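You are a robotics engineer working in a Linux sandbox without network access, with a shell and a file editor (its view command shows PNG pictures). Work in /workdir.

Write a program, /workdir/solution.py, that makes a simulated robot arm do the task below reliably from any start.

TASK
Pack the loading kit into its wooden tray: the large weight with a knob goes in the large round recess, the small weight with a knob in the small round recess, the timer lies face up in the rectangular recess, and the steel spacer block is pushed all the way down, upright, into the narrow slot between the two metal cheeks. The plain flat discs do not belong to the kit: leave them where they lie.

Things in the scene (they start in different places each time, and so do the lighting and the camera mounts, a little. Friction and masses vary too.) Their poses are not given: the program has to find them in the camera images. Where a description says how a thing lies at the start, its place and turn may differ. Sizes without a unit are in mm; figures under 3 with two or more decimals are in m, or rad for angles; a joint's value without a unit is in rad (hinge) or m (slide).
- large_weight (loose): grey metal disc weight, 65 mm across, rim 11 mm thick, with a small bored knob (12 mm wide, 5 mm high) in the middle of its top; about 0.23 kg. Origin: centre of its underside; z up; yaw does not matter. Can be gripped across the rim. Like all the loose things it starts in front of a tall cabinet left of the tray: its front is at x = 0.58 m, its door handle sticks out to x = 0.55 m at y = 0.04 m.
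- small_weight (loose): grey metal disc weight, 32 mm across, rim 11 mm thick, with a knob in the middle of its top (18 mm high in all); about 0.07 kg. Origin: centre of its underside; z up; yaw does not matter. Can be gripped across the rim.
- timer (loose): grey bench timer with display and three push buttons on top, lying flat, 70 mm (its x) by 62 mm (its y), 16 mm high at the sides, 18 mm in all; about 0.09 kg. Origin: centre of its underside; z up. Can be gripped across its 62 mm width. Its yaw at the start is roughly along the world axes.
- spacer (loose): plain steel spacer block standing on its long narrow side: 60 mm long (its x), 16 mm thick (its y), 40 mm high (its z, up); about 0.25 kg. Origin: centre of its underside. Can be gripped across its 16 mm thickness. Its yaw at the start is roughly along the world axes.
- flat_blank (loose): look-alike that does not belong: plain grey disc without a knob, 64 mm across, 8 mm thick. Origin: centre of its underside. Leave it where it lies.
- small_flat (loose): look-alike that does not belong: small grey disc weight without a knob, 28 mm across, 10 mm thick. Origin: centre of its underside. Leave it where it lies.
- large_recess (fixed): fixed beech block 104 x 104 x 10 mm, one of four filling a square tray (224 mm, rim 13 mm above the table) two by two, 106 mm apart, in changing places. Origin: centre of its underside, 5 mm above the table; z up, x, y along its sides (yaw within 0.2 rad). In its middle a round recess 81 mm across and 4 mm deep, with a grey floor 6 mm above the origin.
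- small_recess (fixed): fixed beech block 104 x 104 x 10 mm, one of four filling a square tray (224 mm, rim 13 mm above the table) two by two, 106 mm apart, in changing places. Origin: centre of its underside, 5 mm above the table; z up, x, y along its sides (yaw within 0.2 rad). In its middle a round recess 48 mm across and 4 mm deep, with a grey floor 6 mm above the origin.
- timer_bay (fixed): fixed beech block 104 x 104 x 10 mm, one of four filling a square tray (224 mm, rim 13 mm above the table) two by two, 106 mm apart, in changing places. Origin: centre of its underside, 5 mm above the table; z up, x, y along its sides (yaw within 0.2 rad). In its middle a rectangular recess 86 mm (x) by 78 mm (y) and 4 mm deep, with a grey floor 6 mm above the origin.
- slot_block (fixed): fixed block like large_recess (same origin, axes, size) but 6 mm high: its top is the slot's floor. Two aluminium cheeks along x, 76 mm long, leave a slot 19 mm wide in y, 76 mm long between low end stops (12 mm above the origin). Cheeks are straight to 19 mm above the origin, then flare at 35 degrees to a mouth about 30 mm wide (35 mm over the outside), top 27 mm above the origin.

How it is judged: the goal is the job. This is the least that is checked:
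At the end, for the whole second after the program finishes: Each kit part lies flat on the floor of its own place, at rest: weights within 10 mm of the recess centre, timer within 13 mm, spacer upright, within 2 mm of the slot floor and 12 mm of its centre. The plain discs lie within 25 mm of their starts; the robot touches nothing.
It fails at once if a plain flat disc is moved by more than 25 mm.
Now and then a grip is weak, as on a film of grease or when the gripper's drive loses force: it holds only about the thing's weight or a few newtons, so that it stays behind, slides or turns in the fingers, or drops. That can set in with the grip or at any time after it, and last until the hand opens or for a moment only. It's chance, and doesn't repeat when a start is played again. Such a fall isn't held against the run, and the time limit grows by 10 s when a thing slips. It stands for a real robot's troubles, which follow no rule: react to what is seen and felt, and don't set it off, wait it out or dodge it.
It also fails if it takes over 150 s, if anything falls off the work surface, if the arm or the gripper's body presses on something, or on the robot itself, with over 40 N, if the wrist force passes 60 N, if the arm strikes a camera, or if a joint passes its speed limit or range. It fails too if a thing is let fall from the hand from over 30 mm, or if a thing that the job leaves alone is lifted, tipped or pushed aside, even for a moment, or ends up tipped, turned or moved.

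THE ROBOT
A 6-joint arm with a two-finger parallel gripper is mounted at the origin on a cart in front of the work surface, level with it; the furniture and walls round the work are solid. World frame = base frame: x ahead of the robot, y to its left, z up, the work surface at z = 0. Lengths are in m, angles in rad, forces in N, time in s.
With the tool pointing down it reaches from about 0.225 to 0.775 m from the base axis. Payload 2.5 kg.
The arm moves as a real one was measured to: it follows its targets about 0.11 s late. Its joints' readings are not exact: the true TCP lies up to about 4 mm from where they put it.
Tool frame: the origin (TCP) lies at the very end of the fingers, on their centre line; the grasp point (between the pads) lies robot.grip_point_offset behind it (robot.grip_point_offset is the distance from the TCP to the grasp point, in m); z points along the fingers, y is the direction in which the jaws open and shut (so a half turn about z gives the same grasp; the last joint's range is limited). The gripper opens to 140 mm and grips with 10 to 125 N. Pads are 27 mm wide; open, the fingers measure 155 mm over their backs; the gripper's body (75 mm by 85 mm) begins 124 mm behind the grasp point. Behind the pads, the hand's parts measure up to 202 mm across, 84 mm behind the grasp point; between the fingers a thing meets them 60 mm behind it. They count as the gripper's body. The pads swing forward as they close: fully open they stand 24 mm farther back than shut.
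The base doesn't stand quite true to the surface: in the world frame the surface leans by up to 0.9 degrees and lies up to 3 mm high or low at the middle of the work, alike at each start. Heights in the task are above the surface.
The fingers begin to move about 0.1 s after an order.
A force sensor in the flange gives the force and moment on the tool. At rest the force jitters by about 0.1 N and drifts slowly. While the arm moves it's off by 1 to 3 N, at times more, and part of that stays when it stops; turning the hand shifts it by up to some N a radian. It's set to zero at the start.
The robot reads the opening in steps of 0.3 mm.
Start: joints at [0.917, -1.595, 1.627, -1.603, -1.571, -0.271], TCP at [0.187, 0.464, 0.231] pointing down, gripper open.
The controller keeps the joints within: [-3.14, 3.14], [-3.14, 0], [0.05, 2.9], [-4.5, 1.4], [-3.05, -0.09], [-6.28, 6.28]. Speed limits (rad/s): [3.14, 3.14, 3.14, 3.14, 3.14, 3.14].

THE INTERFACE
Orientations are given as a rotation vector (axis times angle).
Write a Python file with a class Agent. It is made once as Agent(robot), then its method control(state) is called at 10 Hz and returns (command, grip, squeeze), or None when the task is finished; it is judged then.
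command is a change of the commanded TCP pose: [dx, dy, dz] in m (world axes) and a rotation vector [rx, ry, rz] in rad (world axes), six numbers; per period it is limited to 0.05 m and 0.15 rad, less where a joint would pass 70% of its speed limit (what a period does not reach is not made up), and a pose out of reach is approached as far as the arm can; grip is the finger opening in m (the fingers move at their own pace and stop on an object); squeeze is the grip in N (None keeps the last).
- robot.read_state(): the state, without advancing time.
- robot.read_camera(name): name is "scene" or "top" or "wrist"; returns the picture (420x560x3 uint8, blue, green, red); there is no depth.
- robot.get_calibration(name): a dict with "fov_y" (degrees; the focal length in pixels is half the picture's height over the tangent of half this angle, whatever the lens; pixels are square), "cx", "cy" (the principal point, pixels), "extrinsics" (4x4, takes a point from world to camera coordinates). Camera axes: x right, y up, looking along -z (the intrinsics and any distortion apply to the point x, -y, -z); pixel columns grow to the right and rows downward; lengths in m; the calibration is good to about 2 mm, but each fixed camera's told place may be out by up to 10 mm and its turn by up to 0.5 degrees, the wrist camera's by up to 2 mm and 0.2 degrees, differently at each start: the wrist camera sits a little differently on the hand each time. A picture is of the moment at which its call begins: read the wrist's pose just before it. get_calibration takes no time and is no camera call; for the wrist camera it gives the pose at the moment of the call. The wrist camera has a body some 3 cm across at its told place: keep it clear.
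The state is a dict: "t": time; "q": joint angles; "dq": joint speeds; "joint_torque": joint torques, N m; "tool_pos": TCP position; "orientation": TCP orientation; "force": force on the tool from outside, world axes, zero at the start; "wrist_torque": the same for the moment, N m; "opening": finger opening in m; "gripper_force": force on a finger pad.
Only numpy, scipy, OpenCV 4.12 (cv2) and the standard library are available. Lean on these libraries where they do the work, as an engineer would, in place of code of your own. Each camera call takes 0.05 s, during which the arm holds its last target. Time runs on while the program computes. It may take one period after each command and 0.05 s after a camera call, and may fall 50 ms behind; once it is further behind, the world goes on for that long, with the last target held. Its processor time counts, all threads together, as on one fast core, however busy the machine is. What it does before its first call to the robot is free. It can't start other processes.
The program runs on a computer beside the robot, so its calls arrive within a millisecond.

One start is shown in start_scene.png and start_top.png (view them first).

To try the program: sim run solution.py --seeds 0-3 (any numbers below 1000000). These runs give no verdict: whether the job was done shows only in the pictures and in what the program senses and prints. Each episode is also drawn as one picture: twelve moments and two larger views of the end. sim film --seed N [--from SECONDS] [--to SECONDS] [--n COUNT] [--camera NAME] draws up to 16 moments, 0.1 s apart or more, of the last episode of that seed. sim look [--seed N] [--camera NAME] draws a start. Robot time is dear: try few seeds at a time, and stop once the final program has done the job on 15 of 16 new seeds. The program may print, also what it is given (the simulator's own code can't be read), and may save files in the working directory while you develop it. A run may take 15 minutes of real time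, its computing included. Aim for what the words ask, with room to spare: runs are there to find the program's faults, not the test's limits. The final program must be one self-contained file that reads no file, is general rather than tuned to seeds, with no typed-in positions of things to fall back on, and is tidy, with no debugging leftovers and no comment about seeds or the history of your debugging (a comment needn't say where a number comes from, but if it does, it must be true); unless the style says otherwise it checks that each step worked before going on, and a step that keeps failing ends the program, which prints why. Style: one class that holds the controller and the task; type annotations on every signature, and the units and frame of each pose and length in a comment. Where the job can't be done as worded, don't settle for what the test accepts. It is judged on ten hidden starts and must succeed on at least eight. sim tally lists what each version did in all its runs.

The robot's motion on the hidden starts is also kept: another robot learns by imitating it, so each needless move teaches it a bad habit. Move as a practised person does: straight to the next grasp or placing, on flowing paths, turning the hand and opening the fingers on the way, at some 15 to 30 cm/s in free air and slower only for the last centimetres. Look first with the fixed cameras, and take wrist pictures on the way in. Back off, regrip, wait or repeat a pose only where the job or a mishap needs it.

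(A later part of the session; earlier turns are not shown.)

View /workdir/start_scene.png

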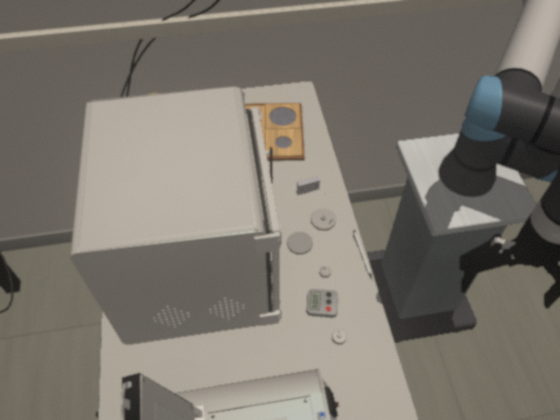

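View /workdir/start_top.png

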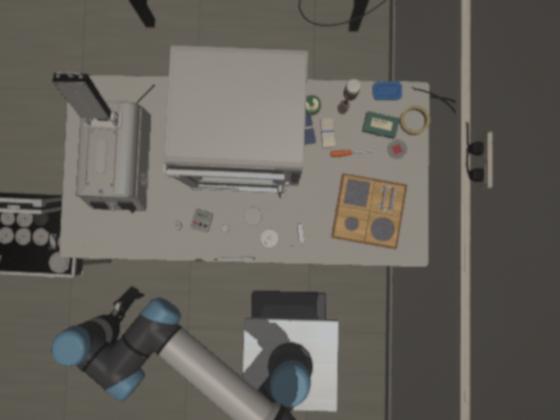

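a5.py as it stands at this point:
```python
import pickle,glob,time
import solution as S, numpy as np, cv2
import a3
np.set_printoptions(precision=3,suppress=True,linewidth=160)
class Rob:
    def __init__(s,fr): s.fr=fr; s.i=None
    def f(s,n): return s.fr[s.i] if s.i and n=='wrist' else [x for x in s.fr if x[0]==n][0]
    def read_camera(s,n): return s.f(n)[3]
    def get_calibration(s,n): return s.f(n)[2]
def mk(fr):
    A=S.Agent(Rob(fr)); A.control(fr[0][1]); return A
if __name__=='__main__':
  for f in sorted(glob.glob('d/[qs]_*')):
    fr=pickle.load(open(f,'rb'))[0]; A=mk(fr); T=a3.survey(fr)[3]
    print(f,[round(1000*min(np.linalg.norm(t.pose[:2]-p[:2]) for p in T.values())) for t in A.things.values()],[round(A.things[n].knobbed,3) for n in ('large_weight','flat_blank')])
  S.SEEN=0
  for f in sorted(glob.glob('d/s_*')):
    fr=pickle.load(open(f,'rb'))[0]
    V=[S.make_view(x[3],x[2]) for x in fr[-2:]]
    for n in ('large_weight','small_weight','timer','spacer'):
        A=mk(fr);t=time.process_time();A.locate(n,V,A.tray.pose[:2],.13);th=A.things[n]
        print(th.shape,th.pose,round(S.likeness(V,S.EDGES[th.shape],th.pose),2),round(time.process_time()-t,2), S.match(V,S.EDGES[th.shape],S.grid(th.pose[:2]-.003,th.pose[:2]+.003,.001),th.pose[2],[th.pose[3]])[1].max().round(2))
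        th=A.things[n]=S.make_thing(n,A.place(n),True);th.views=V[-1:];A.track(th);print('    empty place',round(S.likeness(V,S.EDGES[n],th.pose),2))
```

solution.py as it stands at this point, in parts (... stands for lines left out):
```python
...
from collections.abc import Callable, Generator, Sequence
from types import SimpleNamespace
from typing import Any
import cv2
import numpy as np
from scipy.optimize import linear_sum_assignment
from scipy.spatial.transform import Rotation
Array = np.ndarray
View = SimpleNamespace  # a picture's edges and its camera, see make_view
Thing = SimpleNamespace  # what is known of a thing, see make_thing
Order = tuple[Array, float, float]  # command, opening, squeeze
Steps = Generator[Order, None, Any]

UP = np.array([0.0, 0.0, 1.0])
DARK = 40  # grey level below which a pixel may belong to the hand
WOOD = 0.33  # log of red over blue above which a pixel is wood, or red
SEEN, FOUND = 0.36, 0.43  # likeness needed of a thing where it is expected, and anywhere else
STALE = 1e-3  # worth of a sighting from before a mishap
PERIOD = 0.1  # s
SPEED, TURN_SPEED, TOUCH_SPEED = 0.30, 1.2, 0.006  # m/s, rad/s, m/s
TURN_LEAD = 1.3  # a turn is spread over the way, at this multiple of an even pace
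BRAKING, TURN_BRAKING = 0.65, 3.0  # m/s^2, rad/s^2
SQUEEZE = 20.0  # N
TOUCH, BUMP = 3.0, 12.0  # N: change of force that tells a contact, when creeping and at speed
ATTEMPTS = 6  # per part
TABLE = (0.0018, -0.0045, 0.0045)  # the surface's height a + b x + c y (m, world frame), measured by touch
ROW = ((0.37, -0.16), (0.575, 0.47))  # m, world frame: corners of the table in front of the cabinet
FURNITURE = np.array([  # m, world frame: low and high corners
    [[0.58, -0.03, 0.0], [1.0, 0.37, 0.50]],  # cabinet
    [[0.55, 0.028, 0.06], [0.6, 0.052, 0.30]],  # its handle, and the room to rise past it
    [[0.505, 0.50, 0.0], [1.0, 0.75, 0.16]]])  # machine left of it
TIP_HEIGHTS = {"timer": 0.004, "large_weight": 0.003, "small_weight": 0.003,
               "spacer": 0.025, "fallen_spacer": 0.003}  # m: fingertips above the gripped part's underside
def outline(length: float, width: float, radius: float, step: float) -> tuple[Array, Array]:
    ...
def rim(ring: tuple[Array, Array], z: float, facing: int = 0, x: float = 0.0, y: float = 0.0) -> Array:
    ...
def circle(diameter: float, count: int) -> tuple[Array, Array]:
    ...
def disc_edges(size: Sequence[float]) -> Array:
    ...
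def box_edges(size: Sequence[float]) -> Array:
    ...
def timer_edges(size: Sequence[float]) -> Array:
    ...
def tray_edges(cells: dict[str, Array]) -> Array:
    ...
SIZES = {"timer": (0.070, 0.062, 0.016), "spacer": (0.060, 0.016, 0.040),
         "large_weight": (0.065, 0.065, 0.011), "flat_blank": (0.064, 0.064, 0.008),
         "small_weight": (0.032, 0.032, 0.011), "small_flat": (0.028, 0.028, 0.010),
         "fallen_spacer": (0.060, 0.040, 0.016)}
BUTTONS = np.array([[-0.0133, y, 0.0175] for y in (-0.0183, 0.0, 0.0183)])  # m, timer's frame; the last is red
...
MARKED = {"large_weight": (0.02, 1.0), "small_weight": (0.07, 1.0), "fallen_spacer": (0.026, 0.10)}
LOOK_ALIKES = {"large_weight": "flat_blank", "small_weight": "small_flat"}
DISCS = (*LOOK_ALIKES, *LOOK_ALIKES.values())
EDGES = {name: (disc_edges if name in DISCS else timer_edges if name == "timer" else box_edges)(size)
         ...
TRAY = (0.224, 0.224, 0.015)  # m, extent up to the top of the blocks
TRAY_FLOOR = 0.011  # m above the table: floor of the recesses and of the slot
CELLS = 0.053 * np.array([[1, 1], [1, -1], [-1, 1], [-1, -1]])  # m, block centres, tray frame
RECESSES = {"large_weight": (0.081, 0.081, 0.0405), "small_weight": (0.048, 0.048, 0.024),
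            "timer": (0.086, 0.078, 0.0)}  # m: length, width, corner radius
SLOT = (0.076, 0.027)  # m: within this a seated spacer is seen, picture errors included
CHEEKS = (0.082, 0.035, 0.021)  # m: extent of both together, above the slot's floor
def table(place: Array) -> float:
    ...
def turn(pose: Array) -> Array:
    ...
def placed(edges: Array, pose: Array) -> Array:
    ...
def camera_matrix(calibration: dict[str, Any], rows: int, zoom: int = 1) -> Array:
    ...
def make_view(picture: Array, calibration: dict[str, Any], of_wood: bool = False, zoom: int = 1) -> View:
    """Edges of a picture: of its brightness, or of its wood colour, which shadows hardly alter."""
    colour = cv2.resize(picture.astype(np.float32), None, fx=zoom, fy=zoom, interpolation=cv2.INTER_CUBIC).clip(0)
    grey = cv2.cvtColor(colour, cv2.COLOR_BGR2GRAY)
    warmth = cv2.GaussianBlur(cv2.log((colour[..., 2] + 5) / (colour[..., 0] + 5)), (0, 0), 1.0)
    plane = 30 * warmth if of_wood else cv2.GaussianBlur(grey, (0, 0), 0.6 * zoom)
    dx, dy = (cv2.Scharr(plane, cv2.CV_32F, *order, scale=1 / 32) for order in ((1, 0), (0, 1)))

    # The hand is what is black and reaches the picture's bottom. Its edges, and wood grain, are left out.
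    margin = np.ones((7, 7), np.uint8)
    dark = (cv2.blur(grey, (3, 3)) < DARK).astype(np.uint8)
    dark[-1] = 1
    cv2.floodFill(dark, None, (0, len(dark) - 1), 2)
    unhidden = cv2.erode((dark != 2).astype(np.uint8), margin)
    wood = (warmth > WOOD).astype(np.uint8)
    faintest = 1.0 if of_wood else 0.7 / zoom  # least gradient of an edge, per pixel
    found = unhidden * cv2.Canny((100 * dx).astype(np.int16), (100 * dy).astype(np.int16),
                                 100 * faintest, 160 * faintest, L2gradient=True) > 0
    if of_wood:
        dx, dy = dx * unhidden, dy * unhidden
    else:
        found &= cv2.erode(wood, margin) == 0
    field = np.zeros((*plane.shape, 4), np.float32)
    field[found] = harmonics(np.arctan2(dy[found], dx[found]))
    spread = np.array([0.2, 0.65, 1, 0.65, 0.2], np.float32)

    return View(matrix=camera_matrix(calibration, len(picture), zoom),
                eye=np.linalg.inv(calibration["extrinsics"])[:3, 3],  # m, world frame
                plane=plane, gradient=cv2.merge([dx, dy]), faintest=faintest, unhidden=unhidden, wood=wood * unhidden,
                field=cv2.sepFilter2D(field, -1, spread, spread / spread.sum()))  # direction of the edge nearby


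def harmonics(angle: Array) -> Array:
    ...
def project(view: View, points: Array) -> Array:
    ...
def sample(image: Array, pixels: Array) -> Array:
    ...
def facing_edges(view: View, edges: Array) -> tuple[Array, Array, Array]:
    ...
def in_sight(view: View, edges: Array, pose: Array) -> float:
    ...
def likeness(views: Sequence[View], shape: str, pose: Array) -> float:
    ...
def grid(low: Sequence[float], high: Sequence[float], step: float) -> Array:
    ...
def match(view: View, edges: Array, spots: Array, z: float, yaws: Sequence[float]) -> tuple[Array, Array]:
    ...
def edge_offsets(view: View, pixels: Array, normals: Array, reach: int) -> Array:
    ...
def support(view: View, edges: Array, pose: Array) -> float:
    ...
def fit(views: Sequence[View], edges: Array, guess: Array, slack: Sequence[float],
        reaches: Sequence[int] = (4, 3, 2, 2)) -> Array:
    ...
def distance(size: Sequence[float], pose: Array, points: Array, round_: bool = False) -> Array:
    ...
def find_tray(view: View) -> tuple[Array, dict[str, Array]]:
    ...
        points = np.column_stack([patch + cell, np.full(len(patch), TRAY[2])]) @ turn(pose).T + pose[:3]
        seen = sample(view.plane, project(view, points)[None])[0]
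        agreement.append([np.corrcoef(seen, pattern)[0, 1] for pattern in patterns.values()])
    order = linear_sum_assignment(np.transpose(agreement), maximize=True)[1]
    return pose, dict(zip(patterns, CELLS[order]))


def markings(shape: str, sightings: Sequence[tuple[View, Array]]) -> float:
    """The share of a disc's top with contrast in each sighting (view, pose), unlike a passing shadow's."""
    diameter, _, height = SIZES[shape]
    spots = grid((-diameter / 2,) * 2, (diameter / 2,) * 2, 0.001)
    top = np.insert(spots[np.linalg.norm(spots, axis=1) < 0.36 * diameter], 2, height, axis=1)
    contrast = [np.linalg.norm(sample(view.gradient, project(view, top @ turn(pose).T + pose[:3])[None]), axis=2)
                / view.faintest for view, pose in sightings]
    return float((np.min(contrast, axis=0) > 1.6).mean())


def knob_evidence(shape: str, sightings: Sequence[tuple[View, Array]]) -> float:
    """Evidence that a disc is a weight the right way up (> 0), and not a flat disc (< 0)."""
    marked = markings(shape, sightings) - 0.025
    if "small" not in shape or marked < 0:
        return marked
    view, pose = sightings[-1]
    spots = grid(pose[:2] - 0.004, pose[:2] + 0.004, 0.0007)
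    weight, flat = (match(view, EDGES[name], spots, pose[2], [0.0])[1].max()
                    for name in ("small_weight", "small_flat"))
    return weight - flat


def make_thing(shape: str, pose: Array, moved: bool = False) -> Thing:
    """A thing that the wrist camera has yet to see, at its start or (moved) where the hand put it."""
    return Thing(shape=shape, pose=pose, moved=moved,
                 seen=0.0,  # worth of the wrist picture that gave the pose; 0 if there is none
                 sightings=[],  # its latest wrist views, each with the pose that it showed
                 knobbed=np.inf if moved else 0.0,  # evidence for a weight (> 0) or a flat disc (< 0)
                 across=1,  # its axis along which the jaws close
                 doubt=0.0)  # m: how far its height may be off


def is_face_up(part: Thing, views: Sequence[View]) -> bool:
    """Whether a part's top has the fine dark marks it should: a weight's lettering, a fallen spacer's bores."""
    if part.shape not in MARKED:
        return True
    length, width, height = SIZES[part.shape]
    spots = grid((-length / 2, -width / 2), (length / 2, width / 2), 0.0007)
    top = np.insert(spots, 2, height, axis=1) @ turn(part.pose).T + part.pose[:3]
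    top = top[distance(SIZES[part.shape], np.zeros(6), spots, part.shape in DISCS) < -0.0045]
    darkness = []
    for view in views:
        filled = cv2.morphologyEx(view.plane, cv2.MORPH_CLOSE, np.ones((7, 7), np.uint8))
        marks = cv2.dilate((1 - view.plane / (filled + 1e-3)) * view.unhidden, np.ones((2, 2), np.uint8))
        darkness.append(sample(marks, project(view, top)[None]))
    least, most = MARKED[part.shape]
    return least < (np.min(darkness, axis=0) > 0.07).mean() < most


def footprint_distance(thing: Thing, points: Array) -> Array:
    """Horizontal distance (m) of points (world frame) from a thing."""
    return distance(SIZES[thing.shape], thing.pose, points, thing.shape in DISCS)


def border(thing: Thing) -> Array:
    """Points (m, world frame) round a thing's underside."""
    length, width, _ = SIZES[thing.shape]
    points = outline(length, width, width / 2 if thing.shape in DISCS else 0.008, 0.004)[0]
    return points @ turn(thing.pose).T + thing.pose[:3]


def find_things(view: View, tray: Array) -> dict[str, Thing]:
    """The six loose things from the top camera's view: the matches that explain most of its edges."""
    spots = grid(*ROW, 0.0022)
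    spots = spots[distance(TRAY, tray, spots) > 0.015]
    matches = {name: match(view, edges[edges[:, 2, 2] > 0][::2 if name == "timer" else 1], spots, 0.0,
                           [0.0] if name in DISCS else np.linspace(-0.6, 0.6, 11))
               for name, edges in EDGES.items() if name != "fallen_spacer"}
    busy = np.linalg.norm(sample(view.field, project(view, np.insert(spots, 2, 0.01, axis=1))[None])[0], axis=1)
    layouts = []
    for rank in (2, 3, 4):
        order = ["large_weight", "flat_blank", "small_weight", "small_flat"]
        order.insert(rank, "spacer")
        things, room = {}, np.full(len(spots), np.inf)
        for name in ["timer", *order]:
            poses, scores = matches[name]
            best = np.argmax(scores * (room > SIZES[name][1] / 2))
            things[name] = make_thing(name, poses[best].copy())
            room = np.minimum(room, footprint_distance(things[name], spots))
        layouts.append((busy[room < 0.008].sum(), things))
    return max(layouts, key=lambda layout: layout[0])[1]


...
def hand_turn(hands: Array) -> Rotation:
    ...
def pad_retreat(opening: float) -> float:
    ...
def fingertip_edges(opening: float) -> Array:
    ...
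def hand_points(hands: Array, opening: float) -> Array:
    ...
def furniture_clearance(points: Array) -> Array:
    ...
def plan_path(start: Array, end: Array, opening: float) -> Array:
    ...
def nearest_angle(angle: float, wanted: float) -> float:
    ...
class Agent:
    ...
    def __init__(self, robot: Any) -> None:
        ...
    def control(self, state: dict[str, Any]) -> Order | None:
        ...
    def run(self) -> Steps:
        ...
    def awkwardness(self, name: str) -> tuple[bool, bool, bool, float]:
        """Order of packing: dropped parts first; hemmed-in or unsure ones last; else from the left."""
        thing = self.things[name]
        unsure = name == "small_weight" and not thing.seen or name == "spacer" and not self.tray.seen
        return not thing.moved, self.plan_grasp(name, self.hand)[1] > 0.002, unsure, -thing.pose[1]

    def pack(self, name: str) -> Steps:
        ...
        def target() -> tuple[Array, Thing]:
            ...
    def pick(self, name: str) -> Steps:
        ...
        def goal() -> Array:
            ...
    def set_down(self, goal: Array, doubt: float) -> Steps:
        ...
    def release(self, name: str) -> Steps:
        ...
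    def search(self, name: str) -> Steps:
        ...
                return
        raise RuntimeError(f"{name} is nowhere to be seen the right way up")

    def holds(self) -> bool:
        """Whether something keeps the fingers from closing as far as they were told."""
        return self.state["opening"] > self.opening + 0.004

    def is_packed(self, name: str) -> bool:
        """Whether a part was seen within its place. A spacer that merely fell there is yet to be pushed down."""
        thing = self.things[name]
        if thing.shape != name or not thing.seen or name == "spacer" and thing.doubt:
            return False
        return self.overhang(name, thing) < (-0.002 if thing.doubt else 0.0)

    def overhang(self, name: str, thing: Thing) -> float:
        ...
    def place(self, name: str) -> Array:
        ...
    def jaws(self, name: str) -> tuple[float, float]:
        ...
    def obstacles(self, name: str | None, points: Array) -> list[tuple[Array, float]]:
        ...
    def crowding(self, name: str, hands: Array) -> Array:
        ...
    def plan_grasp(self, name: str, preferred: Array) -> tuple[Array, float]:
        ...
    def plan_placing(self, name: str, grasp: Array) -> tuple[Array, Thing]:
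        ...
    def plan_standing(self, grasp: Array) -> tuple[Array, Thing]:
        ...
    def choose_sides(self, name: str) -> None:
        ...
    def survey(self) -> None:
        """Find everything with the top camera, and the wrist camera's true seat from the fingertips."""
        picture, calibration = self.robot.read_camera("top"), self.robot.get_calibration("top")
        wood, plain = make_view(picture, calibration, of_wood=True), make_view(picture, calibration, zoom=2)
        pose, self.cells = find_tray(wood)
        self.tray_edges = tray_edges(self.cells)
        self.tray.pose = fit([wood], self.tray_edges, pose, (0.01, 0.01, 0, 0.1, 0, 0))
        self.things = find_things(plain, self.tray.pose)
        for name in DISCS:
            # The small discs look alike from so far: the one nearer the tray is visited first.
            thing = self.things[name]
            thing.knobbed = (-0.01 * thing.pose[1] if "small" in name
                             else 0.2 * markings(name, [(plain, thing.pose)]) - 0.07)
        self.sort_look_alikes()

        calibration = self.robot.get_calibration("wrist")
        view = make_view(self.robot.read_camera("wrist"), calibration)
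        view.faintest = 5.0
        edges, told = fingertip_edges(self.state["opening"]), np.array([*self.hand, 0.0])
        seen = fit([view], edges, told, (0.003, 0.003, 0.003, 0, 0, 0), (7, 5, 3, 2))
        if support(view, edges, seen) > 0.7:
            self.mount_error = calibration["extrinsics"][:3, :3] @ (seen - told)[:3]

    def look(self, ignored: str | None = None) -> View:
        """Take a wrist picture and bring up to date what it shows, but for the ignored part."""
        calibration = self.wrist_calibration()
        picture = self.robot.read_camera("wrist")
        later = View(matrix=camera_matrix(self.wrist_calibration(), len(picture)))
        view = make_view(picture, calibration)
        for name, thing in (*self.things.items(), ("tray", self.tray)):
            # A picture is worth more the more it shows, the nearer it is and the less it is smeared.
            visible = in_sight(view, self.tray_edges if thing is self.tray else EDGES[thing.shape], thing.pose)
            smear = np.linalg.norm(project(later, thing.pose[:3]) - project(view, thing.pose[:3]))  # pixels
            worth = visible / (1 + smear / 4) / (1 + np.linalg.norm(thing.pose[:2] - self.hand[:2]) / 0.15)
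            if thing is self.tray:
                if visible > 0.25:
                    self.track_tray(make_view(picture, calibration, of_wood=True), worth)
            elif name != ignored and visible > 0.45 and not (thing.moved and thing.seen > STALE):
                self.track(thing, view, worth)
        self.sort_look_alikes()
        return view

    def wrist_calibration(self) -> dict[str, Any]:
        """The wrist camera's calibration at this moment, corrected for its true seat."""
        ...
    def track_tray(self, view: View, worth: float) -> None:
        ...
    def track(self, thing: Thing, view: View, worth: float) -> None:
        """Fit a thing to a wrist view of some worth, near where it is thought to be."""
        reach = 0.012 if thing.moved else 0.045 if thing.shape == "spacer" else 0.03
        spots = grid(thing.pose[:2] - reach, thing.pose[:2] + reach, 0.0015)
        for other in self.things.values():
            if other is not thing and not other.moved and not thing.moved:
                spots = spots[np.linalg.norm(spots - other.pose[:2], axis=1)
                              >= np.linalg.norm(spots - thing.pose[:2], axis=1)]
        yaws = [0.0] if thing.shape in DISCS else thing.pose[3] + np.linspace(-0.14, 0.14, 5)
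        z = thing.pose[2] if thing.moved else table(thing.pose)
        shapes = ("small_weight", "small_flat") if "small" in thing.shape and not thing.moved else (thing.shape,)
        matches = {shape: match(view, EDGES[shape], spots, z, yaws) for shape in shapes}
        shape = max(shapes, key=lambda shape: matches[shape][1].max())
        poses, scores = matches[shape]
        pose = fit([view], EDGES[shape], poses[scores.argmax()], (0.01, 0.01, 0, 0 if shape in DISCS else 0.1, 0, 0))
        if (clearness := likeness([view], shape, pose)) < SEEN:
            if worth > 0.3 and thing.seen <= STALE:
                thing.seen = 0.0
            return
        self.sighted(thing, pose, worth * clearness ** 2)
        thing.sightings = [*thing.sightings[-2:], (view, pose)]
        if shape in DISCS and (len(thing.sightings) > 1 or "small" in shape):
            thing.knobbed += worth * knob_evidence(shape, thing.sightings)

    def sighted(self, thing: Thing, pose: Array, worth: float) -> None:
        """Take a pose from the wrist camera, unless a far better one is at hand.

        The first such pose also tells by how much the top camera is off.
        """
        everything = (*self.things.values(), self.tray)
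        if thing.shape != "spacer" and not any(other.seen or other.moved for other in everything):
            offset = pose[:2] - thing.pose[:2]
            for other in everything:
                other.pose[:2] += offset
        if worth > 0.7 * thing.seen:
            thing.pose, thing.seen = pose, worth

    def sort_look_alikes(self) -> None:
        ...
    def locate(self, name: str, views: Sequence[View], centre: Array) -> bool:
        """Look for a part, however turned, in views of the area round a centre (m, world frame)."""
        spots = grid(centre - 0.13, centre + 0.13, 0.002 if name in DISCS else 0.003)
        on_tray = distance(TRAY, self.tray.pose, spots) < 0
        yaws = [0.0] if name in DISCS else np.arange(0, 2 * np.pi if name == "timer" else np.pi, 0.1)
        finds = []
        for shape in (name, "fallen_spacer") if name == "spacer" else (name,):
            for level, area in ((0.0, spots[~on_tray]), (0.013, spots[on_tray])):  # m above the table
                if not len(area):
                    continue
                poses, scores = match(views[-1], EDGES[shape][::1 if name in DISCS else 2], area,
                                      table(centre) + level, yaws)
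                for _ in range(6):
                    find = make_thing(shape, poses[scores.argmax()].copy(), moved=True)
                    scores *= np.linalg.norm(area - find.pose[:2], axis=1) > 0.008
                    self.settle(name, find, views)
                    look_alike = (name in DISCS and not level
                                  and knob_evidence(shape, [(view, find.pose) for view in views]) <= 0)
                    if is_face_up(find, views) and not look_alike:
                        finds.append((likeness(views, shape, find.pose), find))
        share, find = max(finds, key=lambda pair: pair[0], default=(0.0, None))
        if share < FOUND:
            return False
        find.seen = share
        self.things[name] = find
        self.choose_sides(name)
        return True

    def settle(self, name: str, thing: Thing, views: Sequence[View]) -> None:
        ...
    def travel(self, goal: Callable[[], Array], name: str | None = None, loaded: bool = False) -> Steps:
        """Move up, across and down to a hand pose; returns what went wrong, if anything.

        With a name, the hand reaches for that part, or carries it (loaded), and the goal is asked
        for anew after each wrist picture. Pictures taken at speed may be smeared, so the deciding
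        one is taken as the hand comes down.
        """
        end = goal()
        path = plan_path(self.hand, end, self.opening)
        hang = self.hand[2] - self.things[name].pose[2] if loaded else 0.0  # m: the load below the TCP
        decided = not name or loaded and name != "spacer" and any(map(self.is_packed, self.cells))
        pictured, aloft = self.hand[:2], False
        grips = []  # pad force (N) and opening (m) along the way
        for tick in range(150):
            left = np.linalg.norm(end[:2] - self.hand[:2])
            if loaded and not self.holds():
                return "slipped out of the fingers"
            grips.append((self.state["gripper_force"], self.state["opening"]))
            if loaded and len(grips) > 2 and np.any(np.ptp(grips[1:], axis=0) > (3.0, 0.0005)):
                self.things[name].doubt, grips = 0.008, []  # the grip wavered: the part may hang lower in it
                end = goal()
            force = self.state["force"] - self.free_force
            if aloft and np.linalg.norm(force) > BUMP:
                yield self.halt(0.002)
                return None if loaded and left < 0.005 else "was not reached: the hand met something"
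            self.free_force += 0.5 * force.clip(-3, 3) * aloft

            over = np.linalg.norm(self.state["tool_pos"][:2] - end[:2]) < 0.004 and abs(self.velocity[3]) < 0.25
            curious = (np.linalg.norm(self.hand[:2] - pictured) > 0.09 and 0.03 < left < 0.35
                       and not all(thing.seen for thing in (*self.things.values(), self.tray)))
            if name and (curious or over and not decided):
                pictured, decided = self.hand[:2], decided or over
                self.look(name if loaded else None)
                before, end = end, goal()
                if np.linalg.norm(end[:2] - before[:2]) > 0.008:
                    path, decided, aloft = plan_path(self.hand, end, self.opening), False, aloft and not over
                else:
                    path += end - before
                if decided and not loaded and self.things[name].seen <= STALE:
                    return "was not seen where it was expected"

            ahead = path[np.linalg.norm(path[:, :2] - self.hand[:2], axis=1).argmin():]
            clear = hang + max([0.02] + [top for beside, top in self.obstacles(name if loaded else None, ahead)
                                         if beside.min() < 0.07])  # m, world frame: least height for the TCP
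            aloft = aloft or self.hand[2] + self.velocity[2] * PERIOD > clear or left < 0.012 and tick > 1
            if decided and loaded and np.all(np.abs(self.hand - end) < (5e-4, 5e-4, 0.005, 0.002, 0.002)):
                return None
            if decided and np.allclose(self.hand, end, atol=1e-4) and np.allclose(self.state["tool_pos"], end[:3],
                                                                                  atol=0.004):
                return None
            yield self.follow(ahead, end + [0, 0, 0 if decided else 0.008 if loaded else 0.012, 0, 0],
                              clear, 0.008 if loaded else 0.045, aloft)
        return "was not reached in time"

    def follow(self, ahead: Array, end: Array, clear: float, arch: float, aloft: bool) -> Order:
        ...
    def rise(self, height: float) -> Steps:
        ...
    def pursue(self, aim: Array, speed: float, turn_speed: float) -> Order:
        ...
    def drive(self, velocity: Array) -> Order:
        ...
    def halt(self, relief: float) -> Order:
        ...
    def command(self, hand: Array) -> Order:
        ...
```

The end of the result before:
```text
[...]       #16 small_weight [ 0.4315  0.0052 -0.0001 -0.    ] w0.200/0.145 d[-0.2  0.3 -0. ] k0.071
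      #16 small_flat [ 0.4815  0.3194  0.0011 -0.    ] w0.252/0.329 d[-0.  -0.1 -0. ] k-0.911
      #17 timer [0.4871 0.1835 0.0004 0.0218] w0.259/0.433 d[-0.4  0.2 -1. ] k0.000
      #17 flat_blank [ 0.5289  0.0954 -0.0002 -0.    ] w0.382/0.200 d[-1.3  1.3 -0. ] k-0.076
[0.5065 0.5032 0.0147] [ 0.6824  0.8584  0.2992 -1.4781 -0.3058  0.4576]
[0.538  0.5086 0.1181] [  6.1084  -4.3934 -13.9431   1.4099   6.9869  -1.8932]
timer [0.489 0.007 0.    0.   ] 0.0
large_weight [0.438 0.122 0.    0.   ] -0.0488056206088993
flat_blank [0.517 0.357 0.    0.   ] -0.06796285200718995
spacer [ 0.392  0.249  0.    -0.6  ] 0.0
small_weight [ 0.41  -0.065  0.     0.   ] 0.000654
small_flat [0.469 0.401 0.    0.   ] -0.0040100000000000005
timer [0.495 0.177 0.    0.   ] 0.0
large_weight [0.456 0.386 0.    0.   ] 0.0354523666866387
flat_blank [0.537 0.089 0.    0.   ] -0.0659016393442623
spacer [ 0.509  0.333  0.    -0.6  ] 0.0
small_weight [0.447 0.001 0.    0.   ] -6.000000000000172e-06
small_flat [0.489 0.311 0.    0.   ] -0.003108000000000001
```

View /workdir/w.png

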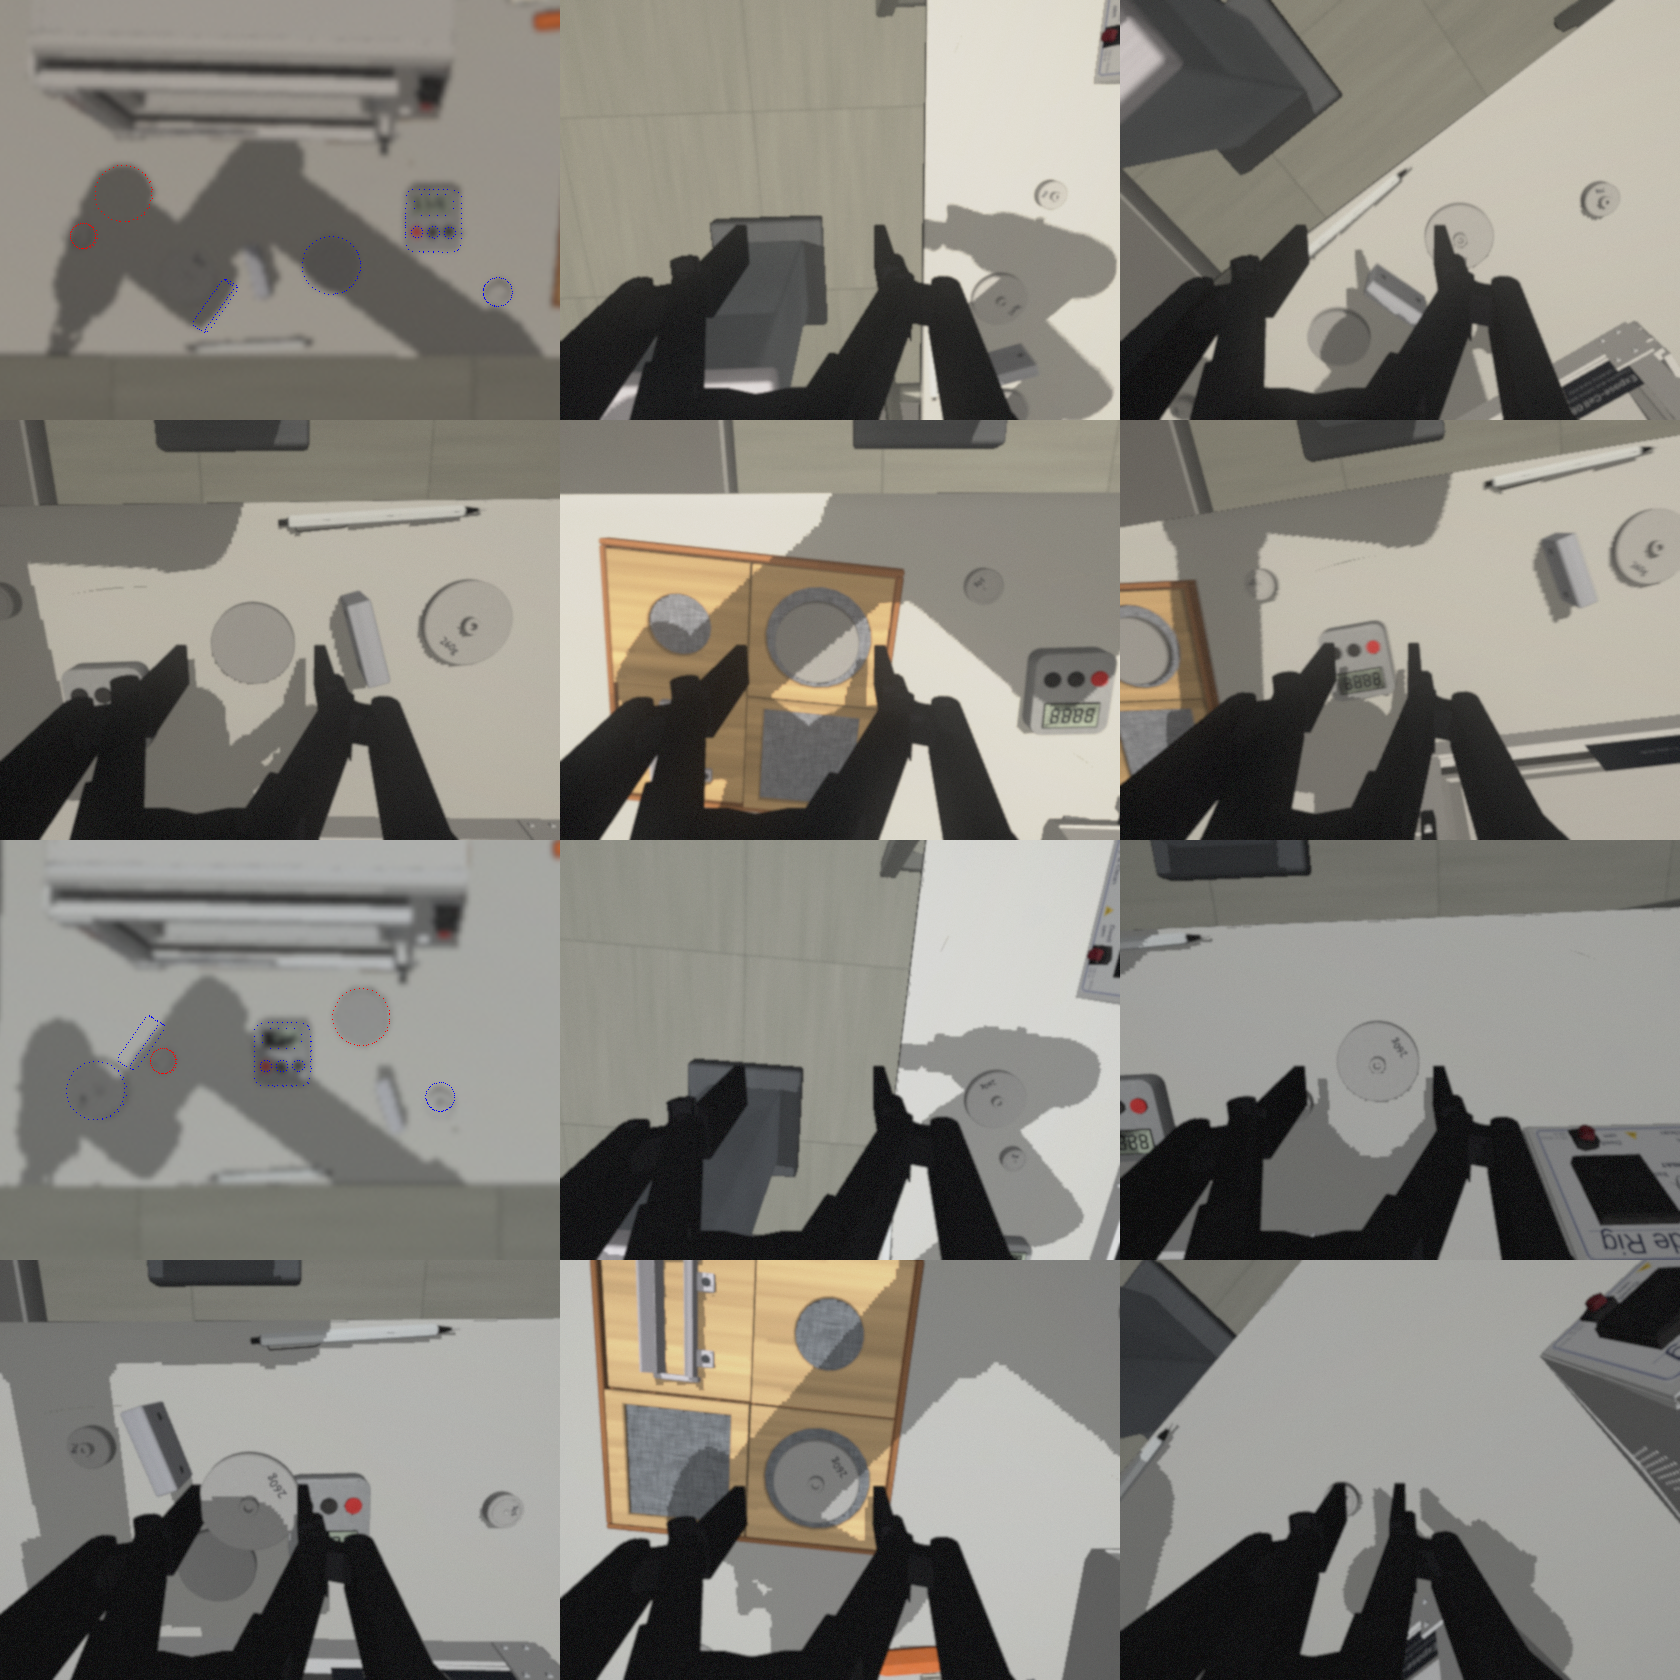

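```bash
cd /workdir; cat ed.py - > e16.py <<'E'
between("def markings(","def make_thing(",'''def markings(shape: str, sightings: Sequence[tuple[View, Array]]) -> float:
    """The share of a thing's top that has fine dark marks in each sighting (view, pose) that shows it.

    Lettering, knobs and bores make such marks; the edge of a passing shadow does not.
    """
    length, width, height = SIZES[shape]
    spots = grid((-length / 2, -width / 2), (length / 2, width / 2), 0.0007)
    top = np.insert(spots[distance(SIZES[shape], np.zeros(6), spots, shape in DISCS) < -0.0045], 2, height, axis=1)
    marked, shown = np.ones(len(top), bool), np.zeros(len(top), bool)
    for view, pose in sightings:
        pixels = project(view, top @ turn(pose).T + pose[:3])[None]
        unhidden = sample(view.unhidden, pixels)[0] > 0
        marked &= (sample(view.marks, pixels)[0] > 0.07) | ~unhidden
        shown |= unhidden
    return float((marked & shown).mean())


def knob_evidence(shape: str, sightings: Sequence[tuple[View, Array]]) -> float:
    """Evidence that a disc is a weight (> 0), not a flat disc (< 0): a large one's marks, a small one's size."""
    if "small" not in shape:
        return min(10 * (markings(shape, sightings) - MARKED["large_weight"][0]), 0.2)
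    view, pose = sightings[-1]
    spots = grid(pose[:2] - 0.004, pose[:2] + 0.004, 0.0007)
    weight, flat = (match(view, EDGES[name], spots, pose[2], [0.0])[1].max()
                    for name in ("small_weight", "small_flat"))
    return weight - flat


''')
between("def is_face_up(","def footprint_distance",'''def is_face_up(shape: str, sightings: Sequence[tuple[View, Array]]) -> bool:
    """Whether a part's top has the marks that it should in the sightings (view, pose)."""
    least, most = MARKED.get(shape, (0.0, 1.0))
    return least <= markings(shape, sightings) <= most


''')
rep('''    spread = np.array([0.2''','''    filled = cv2.morphologyEx(plane, cv2.MORPH_CLOSE, margin)
    spread = np.array([0.2''')
rep('''                field=cv2.sepF''','''                marks=cv2.dilate(1 - plane / filled.clip(1), np.ones((2, 2), np.uint8)),  # darkness of fine detail
                field=cv2.sepF''')
between("                    look_alike = (","                        finds.append",'''                    find.sightings = [(view, find.pose) for view in views]
                    look_alike = name in DISCS and not level and knob_evidence(shape, find.sightings) <= 0
                    if is_face_up(shape, find.sightings) and not look_alike:
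''')
rep("find.seen = share","find.seen = find.clearest = share")
rep('''                 sightings=[], ''','''                 clearest=0.0,  # its best likeness in a wrist picture
                 missed=False,  # whether a wrist picture failed to show it clearly where it was expected
                 sightings=[], ''')
between("            thing.knobbed = (-0.01","        self.sort_look",'''            thing.knobbed = 0.01 * (-thing.pose[1] if "small" in name else markings(name, [(plain, thing.pose)]) - 0.01)
''')
between("    spots = grid(*ROW, 0.0022)","    busy =",'''    spots = row_spots(tray, 0.0022)
    matches = {name: match_top(view, name, spots) for name in SIZES if name != "fallen_spacer"}
''')
rep('''def find_things(''','''def row_spots(tray: Array, step: float) -> Array:
    """Spots (m, world frame), a step (m) apart, where loose things may start, given the tray's pose."""
    spots = grid(*ROW, step)
    return spots[distance(TRAY, tray, spots) > 0.015]


def match_top(view: View, shape: str, spots: Array) -> tuple[Array, Array]:
    """Match a thing's top, as it lies at the start, over a wide area of spots (m, world frame)."""
    top = EDGES[shape][EDGES[shape][:, 2, 2] > 0]
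    return match(view, top[::2 if shape == "timer" else 1], spots, 0.0,
                 [0.0] if shape in DISCS else np.linspace(-0.6, 0.6, 11))


def find_things(''')
rep('''                self.track(thing, view, worth)
        self.sort''','''                self.track(thing, view, worth)
        for name, thing in self.things.items():
            # Shadows can mislead the top camera, most easily about the spacer.
            if (thing.missed or name == "spacer") and thing.clearest < SURE and not thing.moved:
                self.discover(thing, view)
        self.sort''')
between("        if (clearness := likeness([view], shape, pose))","    def sighted(",'''        clearness = likeness([view], shape, pose)
        thing.missed = thing.missed or clearness < SURE
        if clearness < SEEN:
            if worth > 0.3 and thing.seen <= STALE and clearness < 0.8 * SEEN:
                thing.seen = 0.0
            return
        self.sighted(thing, pose, worth * clearness ** 2)
        thing.clearest, thing.sightings = max(thing.clearest, clearness), [*thing.sightings[-1:], (view, pose)]
        if shape in DISCS:
            thing.knobbed += worth * knob_evidence(shape, thing.sightings[-1:])

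    def discover(self, thing: Thing, view: View) -> None:
        """Look for a thing all over a wrist view, and move it there if it shows more clearly than so far."""
        spots = row_spots(self.tray.pose, 0.002 if thing.shape in DISCS else 0.003)
        spots = spots[sample(view.unhidden, project(view, np.insert(spots, 2, 0.01, axis=1))[None])[0] > 0]
        for other in self.things.values():
            if other is not thing and other.clearest > FOUND and not other.moved:
                spots = spots[footprint_distance(other, spots) > 0.008]
        if not len(spots):
            return
        poses, scores = match_top(view, thing.shape, spots)
        for _ in range(3):
            guess = poses[scores.argmax()]
            scores *= np.linalg.norm(spots - guess[:2], axis=1) > 0.008
            pose = fit([view], EDGES[thing.shape], guess, (0.01, 0.01, 0, 0 if thing.shape in DISCS else 0.1, 0, 0))
            if (clearness := likeness([view], thing.shape, pose)) > max(FOUND, thing.clearest + 0.03):
                thing.pose, thing.clearest, thing.seen = pose, clearness, 0.0

''')
rep("SEEN, FOUND = 0.36, 0.43  # likeness needed of a thing where it is expected, and anywhere else","SEEN, FOUND, SURE = 0.36, 0.43, 0.52  # likeness needed where a thing is expected, elsewhere, and to stop looking")
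rep("ROW = ((0.37, -0.16), (0.575, 0.47))","ROW = ((0.37, -0.15), (0.575, 0.47))")
rep("not all(thing.seen for thing in (*self.things.values(), self.tray)))","not (self.tray.seen and all(map(self.is_known, self.things))))")
rep("self.things[name].seen <= STALE:\n                    return","not self.is_known(name, 0.05):\n                    return")
rep('''    def is_packed(''','''    def is_known(self, name: str, worth: float = 0.0) -> bool:
        """Whether the wrist camera has recognised a thing, and placed it in a picture of over some worth."""
        thing = self.things[name]
        return (thing.seen > worth and (thing.moved or thing.clearest > FOUND)
                and (name not in LOOK_ALIKES or thing.knobbed > 0.005))

    def is_packed(''')
rep('''        unsure = name == "small_weight" and not thing.seen or name == "spacer" and not self.tray.seen
''','''        plain_from_above = name == "timer" or name == "large_weight" and thing.knobbed > 0
        unsure = not (plain_from_above or self.is_known(name))
''')
rep('''            clear = hang + max([0.02] + [top for beside, top in self.obstacles(name if loaded else None, ahead)
                                         if beside.min() < 0.07])  # m, world frame: least height for the TCP
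''','''            tops = [top for beside, top in self.obstacles(name if loaded else None, ahead) if beside.min() < 0.07]
            anywhere = 0.02 if self.things["spacer"].clearest > SURE else SIZES["spacer"][2]
            clear = hang + max([anywhere, *tops])  # m, world frame: least height for the TCP
''')
save()
E
python3 e16.py; cat > a9.py <<'E'
from a5 import *
W=[];B=[]
for f in sorted(glob.glob('d/r_*.pkl')):
    fr,log=pickle.load(open(f,'rb'))
    if len(fr)<14: continue
    A=mk(fr); P={id(t):t.pose.copy() for t in A.things.values()}; pri=[round(A.things[n].knobbed*100,3) for n in('large_weight','flat_blank')];M={}; T=[];J=[]
    for i in range(2,9):
        A.robot.i=i;A.hand[:3]=fr[i][1]['tool_pos'];t=time.process_time();b={id(t):t.pose.copy() for t in A.things.values()}
        if fr[i][1]['gripper_force']>1 and not any(t.moved for t in A.things.values()):
            g=[l for l in log if l[0]['gripper_force']>1][0][1]; min(A.things.values(),key=lambda t:np.linalg.norm(t.pose[:2]-g[:2])).moved=True
        v=A.look();T.append(time.process_time()-t)
        for n,th in A.things.items():
            if np.linalg.norm(th.pose[:2]-b[id(th)][:2])>.028: J.append((i,n,th.pose[:2].round(3).tolist(),round(th.clearest,2)))
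            if n in('large_weight','flat_blank') and th.sightings and th.sightings[-1][0] is v: M.setdefault(id(th),[]).append(round(S.markings(n,th.sightings[-1:]),3))
    print(f[6:10],round(max(T),2),pri,M.get(id(A.things['large_weight'])),M.get(id(A.things['flat_blank'])),J)
E
OMP_NUM_THREADS=1 python3 a9.py; awk '$1>10.4 && $1<11.5' d/r_0.5020.txt | cut -c1-125; python3 -c "
import pickle,numpy as np
for st,h in pickle.load(open('/workdir/d/r_0.5020.pkl','rb'))[1]:
  if abs(st['force'][2])>12: print(st['t'],h,st['force'])"; grep large d/r_0.5020.txt
```

```text
[0.5065 0.5032 0.0147] [ 0.6824  0.8584  0.2992 -1.4781 -0.3058  0.4576]
[0.538  0.5086 0.1181] [  6.1084  -4.3934 -13.9431   1.4099   6.9869  -1.8932]
4684 0.08 [-0.01, -0.01] [0.106, 0.099] [0.0] []
4692 0.07 [0.014, -0.01] [0.094] [0.0] []
4805 0.08 [0.007, -0.01] [0.093] [0.0, 0.004, 0.007, 0.011] []
4839 0.04 [0.006, -0.01] [0.113, 0.118] [0.0, 0.012] []
4847 0.08 [-0.01, -0.01] [0.123, 0.069] [0.0] []
4849 0.05 [-0.01, -0.01] [0.056, 0.094, 0.096] [0.0] []
4854 0.04 [-0.01, -0.01] [0.126, 0.065] [0.019, 0.0, 0.0, 0.0] []
4862 0.06 [0.006, -0.01] [0.129, 0.109, 0.082] [0.014, 0.0] []
4873 0.09 [0.056, -0.01] [0.153, 0.139, 0.115, 0.075, 0.122, 0.112] None [(4, 'spacer', [0.439, 0.174], 0.45), (8, 'spacer', [0.424, -0.004], 0.68)]
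4882 0.07 [-0.01, -0.01] [0.034, 0.107] [0.05, 0.0] [(2, 'flat_blank', [0.429, 0.264], 0.67), (2, 'spacer', [0.435, 0.185], 0.68)]
4884 0.04 [0.058, 0.032] [0.106, 0.093] [0.0, 0.0] []
4896 0.08 [0.017, -0.01] [0.075, 0.167, 0.057] [0.0, 0.0, 0.0] []
4920 0.07 [0.089, 0.028] [0.109, 0.106] [0.0, 0.0, 0.0] []
4931 0.03 [0.035, -0.01] [0.086, 0.1] [0.089, 0.0, 0.0, 0.003] []
4956 0.04 [0.034, -0.01] [0.138, 0.122, 0.12] [0.0] []
4967 0.07 [0.005, -0.003] [0.099] [0.0, 0.0, 0.0, 0.0] []
4973 0.05 [0.04, 0.014] [0.118, 0.092, 0.0] [0.0, 0.0] []
5006 0.08 [0.017, -0.01] [0.115, 0.099, 0.118, 0.121, 0.122] [0.0, 0.0] [(4, 'spacer', [0.52, 0.384], 0.47), (6, 'spacer', [0.454, -0.036], 0.51)]
5019 0.08 [0.143, 0.108] [0.075, 0.094, 0.074] [0.0, 0.0, 0.0, 0.0] []
5020 0.07 [0.014, -0.01] [0.112, 0.091] [0.0, 0.0, 0.0] [(5, 'spacer', [0.429, 0.062], 0.83)]
5052 0.04 [0.031, -0.01] None [0.006, 0.013, 0.0] []
5053 0.09 [0.049, -0.01] [0.139, 0.112] [0.0, 0.0, 0.0] []
5070 0.08 [-0.01, -0.01] [0.108] [0.021, 0.0] []
5106 0.06 [0.062, -0.01] [0.135, 0.093, 0.108] [0.131, 0.0, 0.0, 0.0] []
5228 0.04 [0.038, -0.01] [0.117, 0.109] [0.0, 0.0, 0.02, 0.006] []
10.46 pack/pick/travel   [0.4884 0.3537 0.0294 2.3686 0.    ] z0.0466 F[ 0.  -0.3  0.4] 1.4 o30.8 g0.0 c0.00
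10.56 pack/pick/travel   [0.4884 0.3537 0.026  2.3686 0.    ] z0.0375 F[ 0.2  0.  -0.5] 0.1 o30.8 g0.0 c0.00
10.66 pack/pick/travel   [0.4884 0.3537 0.026  2.3686 0.    ] z0.0302 F[ 0.1 -0.1 -0. ] 0.5 o30.8 g0.0 c0.00
10.76 pack/pick          [0.4884 0.3537 0.026  2.3686 0.    ] z0.0267 F[ 0.2 -0.1 -0. ] 0.4 o30.8 g0.0 c0.00
10.86 pack/pick          [0.4884 0.3537 0.026  2.3686 0.    ] z0.0261 F[ 0.6 -0.8 -0. ] 0.5 o30.8 g0.0 c0.00
10.96 pack/pick          [0.4884 0.3537 0.026  2.3686 0.    ] z0.0260 F[ 0.5 -0.6  0.6] 1.1 o8.8 g0.0 c0.00
11.06 pack/pick/release  [0.4884 0.3537 0.026  2.3686 0.    ] z0.0260 F[ 0.4 -0.6  0.2] 0.7 o0.0 g0.0 c0.00
11.16 pack/pick/release  [0.4884 0.3537 0.026  2.3686 0.    ] z0.0260 F[ 0.6 -0.7  0.1] 0.6 o0.0 g0.0 c0.00
11.26 search/rise        [0.4884 0.3537 0.0345 2.3686 0.    ] z0.0260 F[ 0.3 -0.7  0.2] 0.7 o22.4 g0.0 c0.00
11.36 search/rise        [0.4884 0.3537 0.0514 2.3686 0.    ] z0.0275 F[ 0.4 -0.2 -1.5] -1.0 o30.8 g0.0 c0.00
11.46 search/rise        [0.4884 0.3537 0.0714 2.3686 0.    ] z0.0360 F[-0.7 -0.3 -2.6] -2.1 o30.8 g0.0 c0.00
25.4 [ 0.55331089 -0.21453201  0.01650443  3.89159265  0.24      ] [-21.36361997  11.05417236  32.26803046]
      #2 large_weight [ 0.4465  0.387   0.0015 -0.    ] w0.062/0.000 d[-9.3  1.4 -0. ] k0.035
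      #4 large_weight [ 0.4481  0.3885  0.0015 -0.    ] w0.481/0.062 d[1.6 1.5 0. ] k0.035
      #9 large_weight [ 0.5532 -0.2247  0.0093 -0.    ] w0.103/0.000 d[  0.2   1.4 103.7] kinf
      #20 large_weight [ 0.5484 -0.2191  0.0093  0.    ] w0.044/0.001 d[-4.8  5.6  0. ] kinf
      #23 large_weight [ 0.5512 -0.2248  0.0093  0.    ] w0.151/0.000 d[ -1.5  -0.6 106.8] kinf
```

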